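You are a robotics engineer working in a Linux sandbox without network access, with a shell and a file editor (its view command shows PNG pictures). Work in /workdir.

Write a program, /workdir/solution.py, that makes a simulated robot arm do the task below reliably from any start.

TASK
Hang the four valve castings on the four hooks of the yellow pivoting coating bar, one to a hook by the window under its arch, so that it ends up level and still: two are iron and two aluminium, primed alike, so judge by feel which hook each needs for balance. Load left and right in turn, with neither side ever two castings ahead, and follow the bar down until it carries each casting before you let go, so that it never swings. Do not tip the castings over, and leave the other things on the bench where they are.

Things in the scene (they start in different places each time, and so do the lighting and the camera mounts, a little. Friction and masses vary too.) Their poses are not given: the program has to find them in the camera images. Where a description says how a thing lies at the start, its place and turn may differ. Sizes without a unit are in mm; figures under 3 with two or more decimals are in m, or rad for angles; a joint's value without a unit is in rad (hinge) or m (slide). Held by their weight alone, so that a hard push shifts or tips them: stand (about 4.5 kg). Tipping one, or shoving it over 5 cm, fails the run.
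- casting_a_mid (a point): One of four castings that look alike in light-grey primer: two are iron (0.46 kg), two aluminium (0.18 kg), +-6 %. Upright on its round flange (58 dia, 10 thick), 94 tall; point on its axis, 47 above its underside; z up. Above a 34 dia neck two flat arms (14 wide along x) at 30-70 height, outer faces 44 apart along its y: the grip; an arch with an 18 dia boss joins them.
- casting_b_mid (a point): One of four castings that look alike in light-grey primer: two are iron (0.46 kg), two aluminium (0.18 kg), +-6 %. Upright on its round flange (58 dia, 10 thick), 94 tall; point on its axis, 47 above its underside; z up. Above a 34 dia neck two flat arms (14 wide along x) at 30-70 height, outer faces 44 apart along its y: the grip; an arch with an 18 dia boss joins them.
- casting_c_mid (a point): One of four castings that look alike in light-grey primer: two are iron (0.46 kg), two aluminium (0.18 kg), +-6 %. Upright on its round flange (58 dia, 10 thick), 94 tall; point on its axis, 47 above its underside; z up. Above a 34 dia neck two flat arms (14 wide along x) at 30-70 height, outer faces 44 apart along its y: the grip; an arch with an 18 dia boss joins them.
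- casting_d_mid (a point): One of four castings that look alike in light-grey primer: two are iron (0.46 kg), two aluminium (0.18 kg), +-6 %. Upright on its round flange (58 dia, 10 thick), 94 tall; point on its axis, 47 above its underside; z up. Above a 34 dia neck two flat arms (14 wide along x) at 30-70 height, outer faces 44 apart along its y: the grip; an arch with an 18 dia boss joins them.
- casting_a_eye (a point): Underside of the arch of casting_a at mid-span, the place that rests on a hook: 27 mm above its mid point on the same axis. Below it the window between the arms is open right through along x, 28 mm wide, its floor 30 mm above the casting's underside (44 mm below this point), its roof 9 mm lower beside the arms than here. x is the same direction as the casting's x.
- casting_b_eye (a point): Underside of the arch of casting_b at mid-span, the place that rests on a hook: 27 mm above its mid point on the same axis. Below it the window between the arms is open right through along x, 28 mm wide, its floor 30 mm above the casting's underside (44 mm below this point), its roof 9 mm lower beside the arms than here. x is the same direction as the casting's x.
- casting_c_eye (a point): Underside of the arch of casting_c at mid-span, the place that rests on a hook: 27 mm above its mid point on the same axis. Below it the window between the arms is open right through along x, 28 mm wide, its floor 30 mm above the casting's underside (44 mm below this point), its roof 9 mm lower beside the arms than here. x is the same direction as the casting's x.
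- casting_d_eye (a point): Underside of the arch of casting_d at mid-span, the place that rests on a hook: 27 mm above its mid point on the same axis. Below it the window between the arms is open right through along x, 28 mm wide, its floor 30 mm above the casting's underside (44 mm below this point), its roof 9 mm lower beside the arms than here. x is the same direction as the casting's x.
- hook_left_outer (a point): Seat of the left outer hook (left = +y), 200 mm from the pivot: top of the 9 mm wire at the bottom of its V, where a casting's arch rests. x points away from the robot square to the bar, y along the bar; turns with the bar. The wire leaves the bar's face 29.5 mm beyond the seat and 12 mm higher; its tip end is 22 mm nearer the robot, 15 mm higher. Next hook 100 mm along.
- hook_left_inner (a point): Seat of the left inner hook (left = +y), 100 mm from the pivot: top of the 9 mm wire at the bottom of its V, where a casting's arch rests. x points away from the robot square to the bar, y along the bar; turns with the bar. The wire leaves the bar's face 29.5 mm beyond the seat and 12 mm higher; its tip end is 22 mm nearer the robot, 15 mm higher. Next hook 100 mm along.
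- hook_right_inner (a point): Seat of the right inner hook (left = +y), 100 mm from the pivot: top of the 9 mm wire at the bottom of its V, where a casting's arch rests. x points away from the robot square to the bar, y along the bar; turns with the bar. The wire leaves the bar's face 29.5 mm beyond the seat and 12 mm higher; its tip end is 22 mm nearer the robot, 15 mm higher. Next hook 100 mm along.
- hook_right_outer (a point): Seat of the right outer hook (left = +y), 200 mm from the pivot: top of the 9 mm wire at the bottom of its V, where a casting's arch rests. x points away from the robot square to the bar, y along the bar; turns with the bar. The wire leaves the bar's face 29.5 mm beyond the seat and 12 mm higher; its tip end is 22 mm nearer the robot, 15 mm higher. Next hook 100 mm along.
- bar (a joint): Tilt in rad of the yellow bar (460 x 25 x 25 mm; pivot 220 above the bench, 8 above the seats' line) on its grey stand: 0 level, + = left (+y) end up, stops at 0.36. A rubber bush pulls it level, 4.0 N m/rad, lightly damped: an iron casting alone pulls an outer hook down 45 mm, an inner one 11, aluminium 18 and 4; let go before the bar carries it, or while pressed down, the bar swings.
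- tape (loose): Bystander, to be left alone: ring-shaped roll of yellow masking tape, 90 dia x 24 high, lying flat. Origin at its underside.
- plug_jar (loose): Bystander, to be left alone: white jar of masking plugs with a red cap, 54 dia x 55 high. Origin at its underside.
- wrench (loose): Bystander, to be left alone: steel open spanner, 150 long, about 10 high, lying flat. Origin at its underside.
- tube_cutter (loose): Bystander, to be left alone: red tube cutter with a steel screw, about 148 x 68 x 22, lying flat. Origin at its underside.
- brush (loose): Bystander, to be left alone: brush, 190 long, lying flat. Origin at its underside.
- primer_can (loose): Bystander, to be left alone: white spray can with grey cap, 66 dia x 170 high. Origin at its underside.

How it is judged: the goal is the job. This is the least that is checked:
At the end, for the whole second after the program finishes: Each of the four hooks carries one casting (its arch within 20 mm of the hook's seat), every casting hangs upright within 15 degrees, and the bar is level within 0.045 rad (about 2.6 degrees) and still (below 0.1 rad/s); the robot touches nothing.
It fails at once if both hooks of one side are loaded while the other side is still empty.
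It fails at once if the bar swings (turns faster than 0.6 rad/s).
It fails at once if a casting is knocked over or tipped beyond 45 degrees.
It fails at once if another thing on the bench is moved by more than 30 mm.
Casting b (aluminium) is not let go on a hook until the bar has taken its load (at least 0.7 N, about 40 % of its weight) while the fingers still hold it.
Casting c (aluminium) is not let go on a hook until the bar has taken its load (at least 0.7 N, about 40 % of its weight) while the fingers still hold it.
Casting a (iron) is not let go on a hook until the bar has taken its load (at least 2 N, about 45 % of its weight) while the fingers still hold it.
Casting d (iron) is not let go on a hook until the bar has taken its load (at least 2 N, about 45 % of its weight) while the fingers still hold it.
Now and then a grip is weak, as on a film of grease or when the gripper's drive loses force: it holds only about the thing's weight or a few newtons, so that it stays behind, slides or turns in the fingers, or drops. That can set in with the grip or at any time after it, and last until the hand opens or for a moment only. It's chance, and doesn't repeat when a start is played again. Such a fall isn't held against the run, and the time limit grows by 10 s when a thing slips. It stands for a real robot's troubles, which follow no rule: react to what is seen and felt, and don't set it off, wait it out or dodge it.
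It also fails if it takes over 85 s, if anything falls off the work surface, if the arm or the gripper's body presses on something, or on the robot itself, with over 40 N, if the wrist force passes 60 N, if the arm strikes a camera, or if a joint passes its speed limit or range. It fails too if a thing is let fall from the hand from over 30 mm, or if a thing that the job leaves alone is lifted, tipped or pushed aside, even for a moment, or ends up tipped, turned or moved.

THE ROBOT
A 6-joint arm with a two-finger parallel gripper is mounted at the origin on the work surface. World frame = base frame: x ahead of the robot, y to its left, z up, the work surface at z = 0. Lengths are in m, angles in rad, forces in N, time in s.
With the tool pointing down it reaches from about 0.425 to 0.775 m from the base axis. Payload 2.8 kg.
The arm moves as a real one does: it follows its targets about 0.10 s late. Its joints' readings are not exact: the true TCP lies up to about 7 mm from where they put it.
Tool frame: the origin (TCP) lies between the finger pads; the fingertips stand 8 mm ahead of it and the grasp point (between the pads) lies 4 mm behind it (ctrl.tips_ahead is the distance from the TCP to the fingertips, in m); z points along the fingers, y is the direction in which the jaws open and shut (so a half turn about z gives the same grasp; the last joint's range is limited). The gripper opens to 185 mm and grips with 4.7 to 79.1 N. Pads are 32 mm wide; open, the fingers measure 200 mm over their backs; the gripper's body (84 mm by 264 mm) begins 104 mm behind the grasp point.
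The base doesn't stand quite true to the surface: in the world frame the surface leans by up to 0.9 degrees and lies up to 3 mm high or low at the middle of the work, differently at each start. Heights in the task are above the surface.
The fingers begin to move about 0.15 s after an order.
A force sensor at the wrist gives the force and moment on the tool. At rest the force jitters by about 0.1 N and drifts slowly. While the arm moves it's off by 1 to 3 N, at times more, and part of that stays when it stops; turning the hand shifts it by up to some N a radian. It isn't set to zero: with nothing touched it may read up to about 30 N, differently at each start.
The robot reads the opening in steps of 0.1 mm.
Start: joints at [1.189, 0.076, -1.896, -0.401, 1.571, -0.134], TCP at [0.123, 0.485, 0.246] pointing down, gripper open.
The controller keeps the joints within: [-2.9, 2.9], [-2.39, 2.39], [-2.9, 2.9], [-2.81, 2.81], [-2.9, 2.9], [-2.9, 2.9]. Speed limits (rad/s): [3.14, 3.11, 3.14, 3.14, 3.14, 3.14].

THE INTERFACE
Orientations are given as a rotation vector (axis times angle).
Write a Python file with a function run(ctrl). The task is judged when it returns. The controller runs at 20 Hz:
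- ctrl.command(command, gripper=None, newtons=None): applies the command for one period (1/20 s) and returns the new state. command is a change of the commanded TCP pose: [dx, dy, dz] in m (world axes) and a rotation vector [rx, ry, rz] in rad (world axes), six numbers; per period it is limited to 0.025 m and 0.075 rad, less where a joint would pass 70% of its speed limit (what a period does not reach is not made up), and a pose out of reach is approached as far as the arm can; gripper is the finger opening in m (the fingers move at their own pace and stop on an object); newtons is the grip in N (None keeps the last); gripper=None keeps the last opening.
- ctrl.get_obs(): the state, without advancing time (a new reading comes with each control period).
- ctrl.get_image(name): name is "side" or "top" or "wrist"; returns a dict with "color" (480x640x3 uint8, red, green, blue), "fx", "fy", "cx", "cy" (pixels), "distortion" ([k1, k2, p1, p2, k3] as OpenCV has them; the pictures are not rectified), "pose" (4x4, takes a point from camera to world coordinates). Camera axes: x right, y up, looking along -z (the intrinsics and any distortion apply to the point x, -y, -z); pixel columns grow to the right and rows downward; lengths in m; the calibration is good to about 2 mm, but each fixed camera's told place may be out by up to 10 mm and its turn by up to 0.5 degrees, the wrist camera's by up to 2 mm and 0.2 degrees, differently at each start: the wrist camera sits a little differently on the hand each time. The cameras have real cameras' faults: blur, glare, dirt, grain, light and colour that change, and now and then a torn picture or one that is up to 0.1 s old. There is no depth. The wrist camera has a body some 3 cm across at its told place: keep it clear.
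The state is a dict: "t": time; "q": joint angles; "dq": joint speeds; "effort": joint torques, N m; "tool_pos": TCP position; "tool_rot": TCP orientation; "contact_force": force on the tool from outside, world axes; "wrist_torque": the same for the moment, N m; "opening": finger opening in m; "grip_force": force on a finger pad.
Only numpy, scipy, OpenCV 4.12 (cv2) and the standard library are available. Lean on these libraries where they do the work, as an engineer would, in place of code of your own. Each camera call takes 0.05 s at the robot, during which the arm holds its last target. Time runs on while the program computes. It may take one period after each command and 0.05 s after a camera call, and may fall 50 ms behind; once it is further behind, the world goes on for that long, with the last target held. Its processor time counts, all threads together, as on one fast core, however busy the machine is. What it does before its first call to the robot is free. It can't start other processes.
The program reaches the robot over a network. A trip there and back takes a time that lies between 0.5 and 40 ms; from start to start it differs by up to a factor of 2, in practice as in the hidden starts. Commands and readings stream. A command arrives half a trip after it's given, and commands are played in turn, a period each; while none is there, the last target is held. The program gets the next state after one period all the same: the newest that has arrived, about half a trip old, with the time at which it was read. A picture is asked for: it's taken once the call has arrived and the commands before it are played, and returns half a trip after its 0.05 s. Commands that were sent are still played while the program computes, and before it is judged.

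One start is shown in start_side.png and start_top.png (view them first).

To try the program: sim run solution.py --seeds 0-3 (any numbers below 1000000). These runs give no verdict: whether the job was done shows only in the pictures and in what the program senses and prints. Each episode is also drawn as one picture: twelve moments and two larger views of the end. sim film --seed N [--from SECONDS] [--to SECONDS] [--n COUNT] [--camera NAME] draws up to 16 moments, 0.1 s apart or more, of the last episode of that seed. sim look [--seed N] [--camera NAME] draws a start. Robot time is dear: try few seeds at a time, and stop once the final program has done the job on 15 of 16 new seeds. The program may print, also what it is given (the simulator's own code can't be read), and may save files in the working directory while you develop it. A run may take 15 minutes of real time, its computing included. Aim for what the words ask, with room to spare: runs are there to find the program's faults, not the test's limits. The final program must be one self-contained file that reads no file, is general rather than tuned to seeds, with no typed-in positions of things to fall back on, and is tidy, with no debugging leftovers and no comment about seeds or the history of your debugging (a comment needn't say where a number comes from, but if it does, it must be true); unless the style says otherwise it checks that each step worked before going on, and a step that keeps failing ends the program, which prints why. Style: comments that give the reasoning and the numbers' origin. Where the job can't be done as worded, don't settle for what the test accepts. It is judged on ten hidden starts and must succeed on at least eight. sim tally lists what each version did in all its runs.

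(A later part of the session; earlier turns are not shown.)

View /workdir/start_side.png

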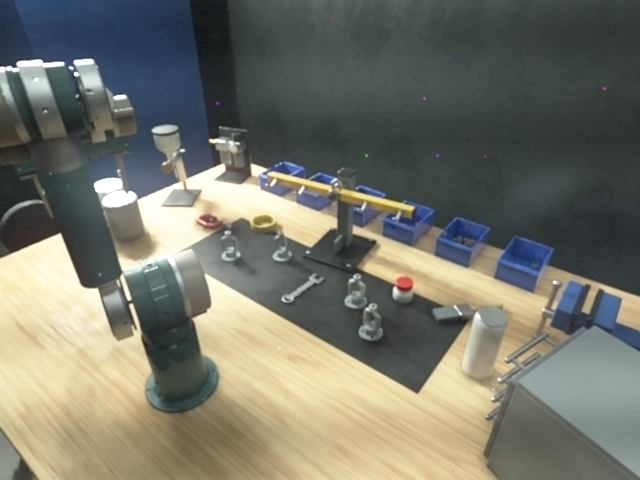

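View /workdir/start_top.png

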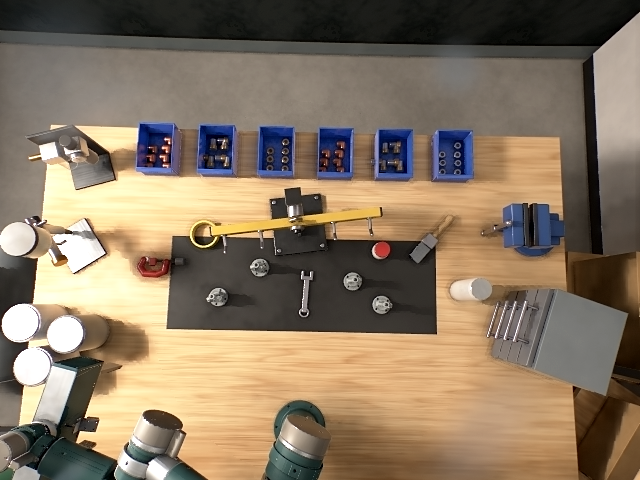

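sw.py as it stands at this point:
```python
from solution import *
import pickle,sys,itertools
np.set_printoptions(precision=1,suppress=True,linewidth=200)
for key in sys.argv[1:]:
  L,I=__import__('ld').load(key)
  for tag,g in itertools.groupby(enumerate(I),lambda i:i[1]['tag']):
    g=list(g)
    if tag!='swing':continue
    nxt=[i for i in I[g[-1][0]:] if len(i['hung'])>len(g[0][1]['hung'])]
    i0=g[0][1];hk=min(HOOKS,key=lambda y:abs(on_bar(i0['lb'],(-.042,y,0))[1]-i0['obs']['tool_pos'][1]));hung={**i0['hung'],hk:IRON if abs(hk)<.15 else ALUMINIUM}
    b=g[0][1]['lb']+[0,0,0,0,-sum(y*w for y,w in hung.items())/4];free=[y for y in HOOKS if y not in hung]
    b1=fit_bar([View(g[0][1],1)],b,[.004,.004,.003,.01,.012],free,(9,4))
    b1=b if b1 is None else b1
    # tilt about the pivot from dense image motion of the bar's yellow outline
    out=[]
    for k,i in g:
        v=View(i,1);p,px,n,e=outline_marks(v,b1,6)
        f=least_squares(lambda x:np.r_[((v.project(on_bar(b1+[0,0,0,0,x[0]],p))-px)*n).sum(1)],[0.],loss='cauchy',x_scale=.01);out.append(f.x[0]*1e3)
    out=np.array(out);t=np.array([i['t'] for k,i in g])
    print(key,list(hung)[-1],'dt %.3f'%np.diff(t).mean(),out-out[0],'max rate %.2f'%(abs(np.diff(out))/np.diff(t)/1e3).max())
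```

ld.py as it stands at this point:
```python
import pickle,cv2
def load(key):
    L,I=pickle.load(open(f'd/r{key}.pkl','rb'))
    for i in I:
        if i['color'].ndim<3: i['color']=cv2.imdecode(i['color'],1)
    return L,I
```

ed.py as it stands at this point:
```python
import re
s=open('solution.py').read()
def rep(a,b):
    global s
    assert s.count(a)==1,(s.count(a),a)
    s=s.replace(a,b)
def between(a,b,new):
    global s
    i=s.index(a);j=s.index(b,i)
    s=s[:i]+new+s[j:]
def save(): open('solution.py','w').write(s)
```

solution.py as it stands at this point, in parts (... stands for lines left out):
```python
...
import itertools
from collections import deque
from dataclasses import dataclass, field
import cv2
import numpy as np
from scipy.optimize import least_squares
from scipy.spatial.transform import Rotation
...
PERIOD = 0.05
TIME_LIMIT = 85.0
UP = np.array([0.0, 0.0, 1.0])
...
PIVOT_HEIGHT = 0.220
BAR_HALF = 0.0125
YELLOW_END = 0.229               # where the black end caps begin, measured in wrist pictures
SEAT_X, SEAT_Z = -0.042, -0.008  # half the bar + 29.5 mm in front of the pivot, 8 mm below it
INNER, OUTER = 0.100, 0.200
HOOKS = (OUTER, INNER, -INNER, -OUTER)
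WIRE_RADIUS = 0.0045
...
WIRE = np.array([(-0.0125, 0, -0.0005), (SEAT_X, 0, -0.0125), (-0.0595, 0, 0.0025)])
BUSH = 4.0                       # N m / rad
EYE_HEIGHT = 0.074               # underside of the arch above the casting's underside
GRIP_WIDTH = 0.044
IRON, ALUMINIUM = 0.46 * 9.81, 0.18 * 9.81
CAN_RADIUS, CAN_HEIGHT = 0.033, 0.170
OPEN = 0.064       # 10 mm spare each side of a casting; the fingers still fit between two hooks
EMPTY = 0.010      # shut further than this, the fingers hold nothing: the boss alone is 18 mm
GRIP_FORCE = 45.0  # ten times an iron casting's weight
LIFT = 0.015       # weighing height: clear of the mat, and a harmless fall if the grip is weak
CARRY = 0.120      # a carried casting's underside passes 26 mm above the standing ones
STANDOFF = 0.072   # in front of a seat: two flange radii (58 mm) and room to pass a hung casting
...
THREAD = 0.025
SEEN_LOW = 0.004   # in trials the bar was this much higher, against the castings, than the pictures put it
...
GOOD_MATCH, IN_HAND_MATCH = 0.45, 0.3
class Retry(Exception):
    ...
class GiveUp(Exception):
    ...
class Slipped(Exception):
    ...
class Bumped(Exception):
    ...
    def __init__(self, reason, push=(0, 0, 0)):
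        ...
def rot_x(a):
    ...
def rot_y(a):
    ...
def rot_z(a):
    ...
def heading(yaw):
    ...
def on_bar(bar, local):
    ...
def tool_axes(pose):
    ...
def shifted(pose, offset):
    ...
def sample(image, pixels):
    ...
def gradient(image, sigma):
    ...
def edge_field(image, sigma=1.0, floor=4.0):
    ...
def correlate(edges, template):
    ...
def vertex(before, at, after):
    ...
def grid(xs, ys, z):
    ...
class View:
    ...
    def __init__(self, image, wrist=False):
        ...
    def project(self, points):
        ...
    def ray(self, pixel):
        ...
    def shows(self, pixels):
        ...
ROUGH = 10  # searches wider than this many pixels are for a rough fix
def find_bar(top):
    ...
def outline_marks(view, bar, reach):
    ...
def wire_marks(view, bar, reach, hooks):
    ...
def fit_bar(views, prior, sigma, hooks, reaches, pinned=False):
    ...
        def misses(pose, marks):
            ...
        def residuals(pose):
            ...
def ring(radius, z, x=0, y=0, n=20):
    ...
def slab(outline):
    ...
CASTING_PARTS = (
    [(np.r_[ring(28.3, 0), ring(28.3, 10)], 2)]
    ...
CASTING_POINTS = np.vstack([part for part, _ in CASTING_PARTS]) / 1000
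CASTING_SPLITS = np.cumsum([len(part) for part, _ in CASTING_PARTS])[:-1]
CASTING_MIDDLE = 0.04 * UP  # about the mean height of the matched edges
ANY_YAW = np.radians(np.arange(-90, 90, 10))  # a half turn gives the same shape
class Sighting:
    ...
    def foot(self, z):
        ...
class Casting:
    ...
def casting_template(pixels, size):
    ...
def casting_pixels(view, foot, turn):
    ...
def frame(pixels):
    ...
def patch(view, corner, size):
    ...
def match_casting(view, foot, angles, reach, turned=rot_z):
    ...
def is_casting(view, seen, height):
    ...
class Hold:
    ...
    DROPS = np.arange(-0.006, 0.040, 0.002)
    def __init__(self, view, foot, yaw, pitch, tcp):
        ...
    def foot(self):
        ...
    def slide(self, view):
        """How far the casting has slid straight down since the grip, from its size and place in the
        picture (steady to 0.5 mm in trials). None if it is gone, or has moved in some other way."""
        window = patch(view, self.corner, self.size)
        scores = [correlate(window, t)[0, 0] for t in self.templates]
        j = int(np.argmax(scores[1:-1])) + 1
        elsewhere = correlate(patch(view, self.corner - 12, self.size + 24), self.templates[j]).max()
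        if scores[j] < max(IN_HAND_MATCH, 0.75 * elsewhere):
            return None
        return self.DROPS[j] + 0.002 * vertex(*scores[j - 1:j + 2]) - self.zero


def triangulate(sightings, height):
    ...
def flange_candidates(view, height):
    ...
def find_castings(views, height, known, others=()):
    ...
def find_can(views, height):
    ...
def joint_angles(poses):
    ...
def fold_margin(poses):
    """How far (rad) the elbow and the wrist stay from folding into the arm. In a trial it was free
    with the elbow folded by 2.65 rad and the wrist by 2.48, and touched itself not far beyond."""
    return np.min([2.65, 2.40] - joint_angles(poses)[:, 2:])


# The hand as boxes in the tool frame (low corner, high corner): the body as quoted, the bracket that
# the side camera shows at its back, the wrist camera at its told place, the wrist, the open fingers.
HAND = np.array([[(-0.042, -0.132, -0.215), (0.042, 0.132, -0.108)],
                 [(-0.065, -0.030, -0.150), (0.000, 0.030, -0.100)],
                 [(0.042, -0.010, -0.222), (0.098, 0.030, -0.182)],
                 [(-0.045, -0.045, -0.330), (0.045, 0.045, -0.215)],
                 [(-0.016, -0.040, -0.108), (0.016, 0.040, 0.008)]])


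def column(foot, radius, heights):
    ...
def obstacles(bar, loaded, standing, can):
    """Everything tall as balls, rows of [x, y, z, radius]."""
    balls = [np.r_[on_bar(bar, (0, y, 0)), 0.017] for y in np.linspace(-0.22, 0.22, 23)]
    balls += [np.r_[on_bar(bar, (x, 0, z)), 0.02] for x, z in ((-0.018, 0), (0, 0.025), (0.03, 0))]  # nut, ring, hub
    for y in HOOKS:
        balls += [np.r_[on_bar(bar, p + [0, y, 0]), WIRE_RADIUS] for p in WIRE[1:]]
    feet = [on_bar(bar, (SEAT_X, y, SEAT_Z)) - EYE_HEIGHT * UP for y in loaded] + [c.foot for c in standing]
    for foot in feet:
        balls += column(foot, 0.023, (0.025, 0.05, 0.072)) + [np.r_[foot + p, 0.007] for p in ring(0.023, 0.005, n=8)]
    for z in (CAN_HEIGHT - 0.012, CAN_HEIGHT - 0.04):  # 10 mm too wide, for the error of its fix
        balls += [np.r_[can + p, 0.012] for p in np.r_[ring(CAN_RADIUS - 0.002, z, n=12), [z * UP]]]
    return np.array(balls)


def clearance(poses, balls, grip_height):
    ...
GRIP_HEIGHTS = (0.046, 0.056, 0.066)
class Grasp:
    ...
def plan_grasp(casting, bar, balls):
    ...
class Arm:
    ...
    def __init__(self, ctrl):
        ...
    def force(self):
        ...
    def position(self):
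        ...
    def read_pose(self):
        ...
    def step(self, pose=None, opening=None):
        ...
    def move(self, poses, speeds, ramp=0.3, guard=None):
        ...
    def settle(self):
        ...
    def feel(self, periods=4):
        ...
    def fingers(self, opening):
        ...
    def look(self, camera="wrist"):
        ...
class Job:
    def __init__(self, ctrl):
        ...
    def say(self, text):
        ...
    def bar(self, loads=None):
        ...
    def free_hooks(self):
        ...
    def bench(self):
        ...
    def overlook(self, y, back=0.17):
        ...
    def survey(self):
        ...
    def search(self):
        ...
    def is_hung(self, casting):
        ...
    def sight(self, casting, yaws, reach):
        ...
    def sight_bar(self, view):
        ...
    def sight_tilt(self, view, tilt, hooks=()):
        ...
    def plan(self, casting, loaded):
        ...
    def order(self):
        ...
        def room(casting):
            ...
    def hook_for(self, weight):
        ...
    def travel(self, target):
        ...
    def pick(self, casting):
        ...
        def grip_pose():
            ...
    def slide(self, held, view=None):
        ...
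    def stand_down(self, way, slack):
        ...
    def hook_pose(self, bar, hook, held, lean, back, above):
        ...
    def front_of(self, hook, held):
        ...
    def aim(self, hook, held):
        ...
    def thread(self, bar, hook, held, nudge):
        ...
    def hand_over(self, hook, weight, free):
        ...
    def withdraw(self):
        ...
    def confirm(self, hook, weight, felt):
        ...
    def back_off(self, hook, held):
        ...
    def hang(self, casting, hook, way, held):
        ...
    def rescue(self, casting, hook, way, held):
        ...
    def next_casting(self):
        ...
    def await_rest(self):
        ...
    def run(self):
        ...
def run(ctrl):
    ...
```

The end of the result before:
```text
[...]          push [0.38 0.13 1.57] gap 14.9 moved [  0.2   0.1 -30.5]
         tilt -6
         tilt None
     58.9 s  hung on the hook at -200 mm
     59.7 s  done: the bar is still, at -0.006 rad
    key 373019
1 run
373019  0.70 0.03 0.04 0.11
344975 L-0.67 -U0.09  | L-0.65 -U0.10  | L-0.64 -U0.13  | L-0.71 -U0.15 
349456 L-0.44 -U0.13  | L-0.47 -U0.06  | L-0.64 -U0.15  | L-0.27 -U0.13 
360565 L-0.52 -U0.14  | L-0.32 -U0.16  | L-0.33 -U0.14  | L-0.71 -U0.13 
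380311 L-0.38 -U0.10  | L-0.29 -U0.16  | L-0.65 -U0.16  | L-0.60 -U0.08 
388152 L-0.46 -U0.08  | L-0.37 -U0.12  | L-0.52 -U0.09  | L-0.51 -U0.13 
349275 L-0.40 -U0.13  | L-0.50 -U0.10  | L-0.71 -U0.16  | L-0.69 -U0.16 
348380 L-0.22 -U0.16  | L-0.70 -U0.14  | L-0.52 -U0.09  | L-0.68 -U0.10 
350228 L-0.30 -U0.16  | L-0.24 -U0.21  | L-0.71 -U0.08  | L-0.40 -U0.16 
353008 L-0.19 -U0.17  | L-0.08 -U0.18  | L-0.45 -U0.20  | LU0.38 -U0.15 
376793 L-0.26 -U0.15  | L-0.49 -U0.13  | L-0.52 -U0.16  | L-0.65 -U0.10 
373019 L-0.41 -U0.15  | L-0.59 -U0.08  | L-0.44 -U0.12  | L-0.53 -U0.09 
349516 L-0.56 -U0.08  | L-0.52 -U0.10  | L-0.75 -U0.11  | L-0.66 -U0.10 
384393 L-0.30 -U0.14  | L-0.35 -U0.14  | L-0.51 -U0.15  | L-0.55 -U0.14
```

```bash
cd /workdir; python3 sw.py 373019; cat > t18.py <<'E'
from solution import *
import ld
np.set_printoptions(precision=1,suppress=True,linewidth=220)
L,I=ld.load(373019);g=[i for i in I if i['tag']=='swing'][:10]
b=g[0]['lb']-[0,0,0,0,.1*IRON/4]
b=fit_bar([View(g[0],1)],b,[.004,.004,.003,.01,.012],[.2,-.1,-.2],(9,4),True)
print(np.array([fit_bar([View(i,1)],b,[1e-4,1e-4,1e-4,1e-4,.05],[.2,-.1,-.2],(6,4),True)[4]*1e3 for i in g]))
cv2.imwrite('m.png',np.vstack([np.hstack([i['color'][170:340,:,::-1] for i in g[k:k+2]]) for k in range(0,10,2)]))
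E
python3 t18.py
```

View /workdir/m.png

```text
373019 0.1 dt 0.080 [ 0.  52.8  0.  -0.6 -1.5 -1.8 -1.8 -0.4 -0.4 -0.8] max rate 0.70
373019 -0.1 dt 0.080 [0.  0.7 1.8 0.4 2.6 2.2 1.1 2.3 1.1 1.4] max rate 0.03
373019 0.2 dt 0.080 [ 0.   3.4  6.6 10.  11.1  9.1 11.7  9.1  6.9  8.3] max rate 0.04
373019 -0.2 dt 0.080 [ 0.  -1.2 -0.7  3.2 12.1 15.5 13.9 12.8  8.2  3.8] max rate 0.11
[-100.  -100.8 -101.1 -101.3 -102.2 -103.5 -102.2 -101.6 -101.4 -101.8]
```

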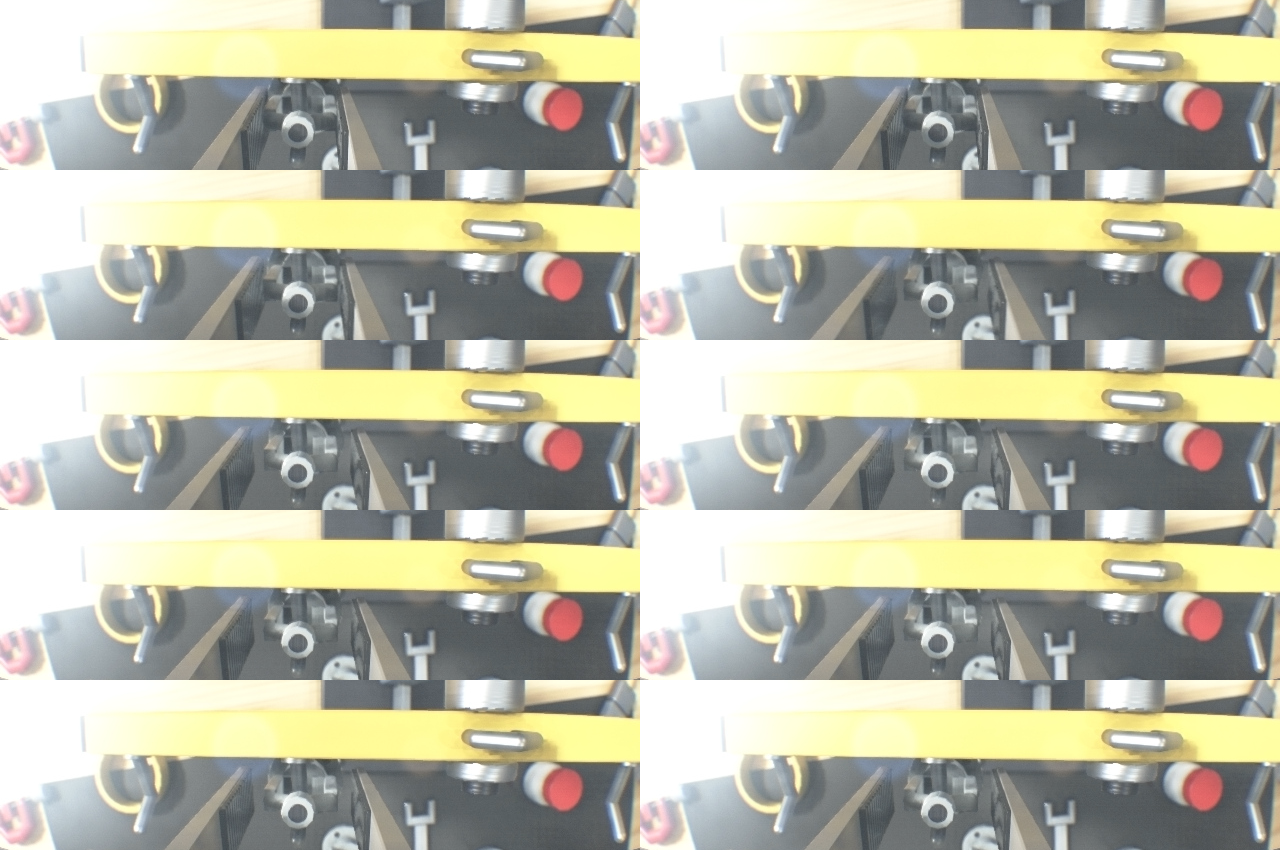

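```bash
cd /workdir; sim run solution.py --seeds 400-415 > final.txt; grep -v -e drawn -e printed -e lifted -e carries -e "hung on" -e "and 4 castings" final.txt | sed 's/(forces.*limit)//'; awk '/^seed.*ran|stopped at/{printf "\n%s ",$2} /lifted/{printf "%s ",$4} /carries/{printf "[%s]",$6} /hung on/{printf "%s | ",$8}' final.txt; python3 - <<'E'
import cv2,re,numpy as np
f=re.findall(r'picture: (\S+)',open('/workdir/final.txt').read())
im=[cv2.putText(cv2.resize(cv2.imread(p)[675:1125],None,fx=.53,fy=.53,interpolation=cv2.INTER_AREA),p[-7:-4],(250,20),0,.7,(0,0,255),2) for p in f]
im+=[im[0]*0]*(-len(im)%3)
cv2.imwrite('/workdir/m.png',np.vstack([np.hstack(im[k:k+3]) for k in range(0,len(im),3)]))
E
sim tally | tail -8
```

View /workdir/m.png

```text
seed 400: ran (59.6 s, 0.8 s of it while the program computed)
  peaks : {'wrist_N': 6.29, 'joint_speed': 0.5}
     58.3 s  done: the bar is still, at -0.001 rad
seed 401: ran (57.07 s, 0.79 s of it while the program computed)
  peaks : {'wrist_N': 6.17, 'joint_speed': 0.4}
     36.4 s  the casting has slid 3 mm
     55.8 s  done: the bar is still, at -0.001 rad
seed 402: ran (58.49 s, 0.85 s of it while the program computed)
  peaks : {'wrist_N': 6.2, 'joint_speed': 0.48}
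     57.2 s  done: the bar is still, at -0.002 rad
seed 403: ran (58.12 s, 0.99 s of it while the program computed)
  peaks : {'wrist_N': 6.2, 'joint_speed': 0.3}
     56.8 s  done: the bar is still, at -0.000 rad
seed 404: ran (58.94 s, 0.89 s of it while the program computed)
  peaks : {'wrist_N': 6.15, 'joint_speed': 0.4}
     57.6 s  done: the bar is still, at -0.013 rad
seed 405: ran (59.15 s, 0.68 s of it while the program computed)
  peaks : {'wrist_N': 6.46, 'joint_speed': 0.47}
     57.8 s  done: the bar is still, at +0.001 rad
seed 406: ran (66.35 s, 1.16 s of it while the program computed)
  peaks : {'wrist_N': 5.89, 'joint_speed': 0.46}
     40.2 s  again: this side needs the other metal
     65.0 s  done: the bar is still, at -0.006 rad
seed 407: ran (64.93 s, 0.82 s of it while the program computed)
  peaks : {'wrist_N': 6.27, 'joint_speed': 0.48}
     37.6 s  again: this side needs the other metal
     63.6 s  done: the bar is still, at -0.004 rad
seed 408: ran (65.42 s, 0.75 s of it while the program computed)
  peaks : {'wrist_N': 6.17, 'joint_speed': 0.37}
     38.0 s  again: the casting did not come up properly: the grip has lost its force
     64.1 s  done: the bar is still, at +0.006 rad
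seed 409: ran (58.13 s, 0.76 s of it while the program computed)
  peaks : {'wrist_N': 5.93, 'joint_speed': 0.46}
     56.8 s  done: the bar is still, at +0.003 rad
seed 410: ran (59.78 s, 0.97 s of it while the program computed)
  peaks : {'wrist_N': 6.58, 'joint_speed': 0.48}
     58.4 s  done: the bar is still, at +0.002 rad
seed 411: ran (63.3 s, 0.71 s of it while the program computed)
  peaks : {'wrist_N': 5.97, 'joint_speed': 0.38}
     37.3 s  again: this side needs the other metal
     62.0 s  done: the bar is still, at -0.003 rad
seed 412: ran (76.48 s, 0.88 s of it while the program computed)
  peaks : {'wrist_N': 22.09, 'joint_speed': 0.49}
     25.7 s  again: the casting did not come up properly: the grip has lost its force
     31.2 s  the casting has slid 4 mm
     31.2 s  trouble: it has slid too far, or is sliding still
     38.2 s  again: the casting is back on the bench
     43.5 s  the casting has slid 3 mm
     75.2 s  done: the bar is still, at -0.001 rad
seed 413: ran (63.98 s, 0.77 s of it while the program computed)
  peaks : {'wrist_N': 6.33, 'joint_speed': 0.47}
     38.2 s  again: this side needs the other metal
     62.7 s  done: the bar is still, at -0.001 rad
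seed 414: ran (66.11 s, 1.26 s of it while the program computed)
  peaks : {'wrist_N': 6.26, 'joint_speed': 0.47}
      5.2 s  found the bar and 3 castings
     38.3 s  again: this side needs the other metal
     64.8 s  done: the bar is still, at -0.001 rad
seed 415: ran (64.71 s, 0.85 s of it while the program computed)
  peaks : {'wrist_N': 6.76, 'joint_speed': 0.39}
     37.7 s  again: this side needs the other metal
     63.4 s  done: the bar is still, at +0.006 rad
16 run

400: 2.13 [1.41]+200 | 1.96 [1.87]-200 | 4.68 [4.18]+100 | 5.04 [4.28]-100 | 
401: 2.47 [2.04]+200 | 2.06 [1.63]-200 | 4.94 [4.29]+100 | 4.90 [4.37]-100 | 
402: 1.94 [1.79]+200 | 4.56 [4.17]-100 | 4.37 [4.87]+100 | 1.76 [2.06]-200 | 
403: 4.66 [4.06]+100 | 1.86 [1.85]-200 | 2.33 [1.73]+200 | 4.46 [4.79]-100 | 
404: 4.84 [4.25]+100 | 1.65 [1.85]-200 | 1.94 [1.71]+200 | 4.22 [4.47]-100 | 
405: 1.48 [1.80]+200 | 4.60 [4.53]-100 | 4.72 [4.93]+100 | 2.15 [1.58]-200 | 
406: 4.52 [4.49]+100 | 1.74 [1.80]-200 | 4.30 2.11 [1.86]+200 | 4.21 [4.56]-100 | 
407: 2.18 [1.84]-200 | 4.77 [4.72]+100 | 2.05 4.68 [4.16]-100 | 2.02 [1.71]+200 | 
408: 3.93 [4.97]+100 | 2.00 [1.99]-200 | 2.09 [1.76]+200 | 4.50 [4.80]-100 | 
409: 5.11 [3.90]+100 | 4.19 [4.60]-100 | 1.64 [1.68]+200 | 1.72 [2.03]-200 | 
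410: 4.63 [4.71]+100 | 4.76 [4.30]-100 | 1.88 [1.74]+200 | 2.01 [1.64]-200 | 
411: 1.93 [1.88]+200 | 4.81 [4.09]-100 | 2.09 4.65 [4.48]+100 | 1.88 [1.74]-200 | 
412: 4.14 [4.93]+100 | 2.06 2.08 [1.91]-200 | 4.12 [4.65]-100 | 1.65 [1.74]+200 | 
413: 2.07 [1.83]+200 | 4.56 [4.94]-100 | 2.27 4.77 [4.91]+100 | 1.44 [2.04]-200 | 
414: 5.04 [4.96]+100 | 1.71 [1.80]-200 | 4.54 1.50 [1.79]+200 | 4.68 [4.21]-100 | 
415: 4.50 [4.55]+100 | 1.78 [1.78]-200 | 5.23 1.97 [1.77]+200 | 4.76 [4.53]-100 | version 7, dev.py: 4 runs, on seeds 3-6; peak wrist force 6 N, highest fall 0 mm, largest shift of a thing to be left alone 0 mm
version 8, dev.py: 4 runs, on seeds 1,4,14,33; peak wrist force 17 N, highest fall 0 mm, largest shift of a thing to be left alone 0 mm
version 9, dev.py: 6 runs, on seeds 14,100-104; peak wrist force 16 N, highest fall 0 mm, largest shift of a thing to be left alone 0 mm
version 10, inj.py: 1 runs, on seeds 101; peak wrist force 13 N, highest fall 103 mm, largest shift of a thing to be left alone 0 mm
version 11, solution.py: 8 runs, on seeds 200-207; peak wrist force 7 N, highest fall 0 mm, largest shift of a thing to be left alone 0 mm
version 12, solution.py: 16 runs, on seeds 300-315; peak wrist force 25 N, highest fall 1 mm, largest shift of a thing to be left alone 0 mm
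version 13, dev.py: 1 runs, on seeds 314; peak wrist force 6 N, highest fall 0 mm, largest shift of a thing to be left alone 0 mm
version 14, solution.py as it stands: 16 runs, on seeds 400-415; peak wrist force 22 N, highest fall 0 mm, largest shift of a thing to be left alone 0 mm
```

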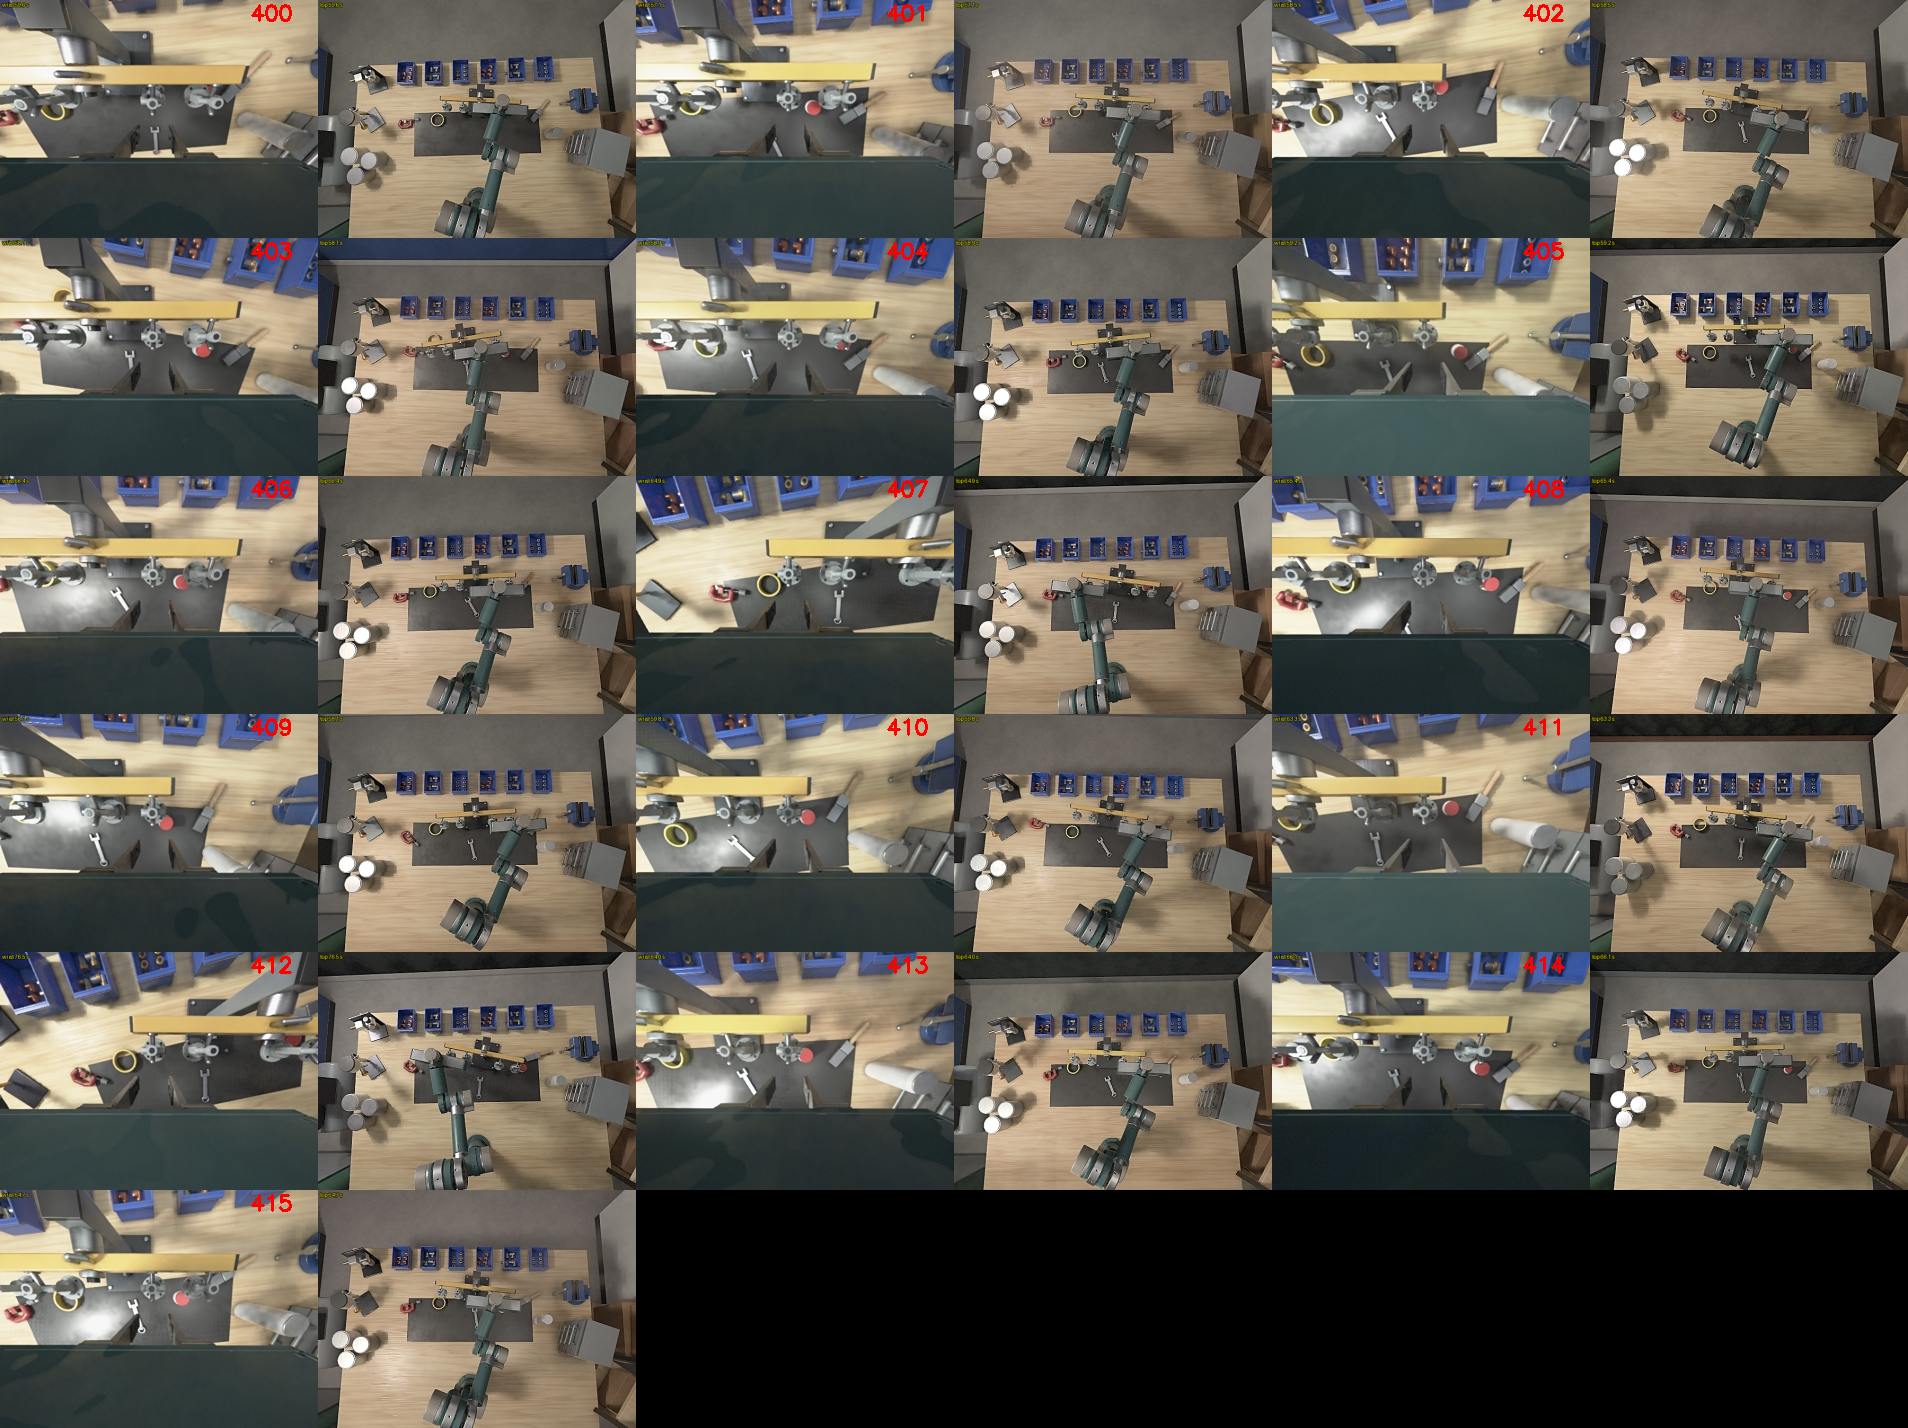

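```bash
cd /workdir; cp solution.py sol_v2.py; python3 - <<'E'
from ed import rep,save
rep("picture (steady to 0.5 mm in trials). None if it is gone, or has moved in some other way.","picture; in trials good to 1 mm as a rule, but up to 4 mm out with the hand leaned far back.\n        None if it is gone, or has moved in some other way.")
rep('''    balls += [np.r_[on_bar(bar, (x, 0, z)), 0.02] for x, z in ((-0.018, 0), (0, 0.025), (0.03, 0))]  # nut, ring, hub''','''    # The pivot's nut, ring and hub, sized by eye from pictures.
    balls += [np.r_[on_bar(bar, (x, 0, z)), 0.02] for x, z in ((-0.018, 0), (0, 0.025), (0.03, 0))]''')
rep("the wrist camera at its told place, the wrist, the open fingers.","the wrist camera at its told place, the wrist, the open fingers.\n# The bracket, the wrist and the body's height are sized by eye from pictures.")
save()
import ast
def code(f):
    t=ast.parse(open(f).read())
    for n in ast.walk(t):
        if isinstance(n,(ast.Module,ast.ClassDef,ast.FunctionDef)) and ast.get_docstring(n): n.body=n.body[1:]
    return ast.dump(t)
print('same code:',code('solution.py')==code('sol_v2.py'))
E
grep -n -i -E "seed|open\(|pickle|debug" solution.py; sim run solution.py --seeds 416 | grep -E "seed|again|done|stopped"; sim tally | tail -2
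```

```text
same code: True
seed 416: ran (60.55 s, 2.23 s of it while the program computed)
     59.2 s  done: the bar is still, at +0.011 rad
seed 416 drawn, picture: /workdir/pics/film_64_416.png
version 14, solution.py: 16 runs, on seeds 400-415; peak wrist force 22 N, highest fall 0 mm, largest shift of a thing to be left alone 0 mm
version 15, solution.py as it stands: 1 runs, on seeds 416; peak wrist force 6 N, highest fall 0 mm, largest shift of a thing to be left alone 0 mm
```

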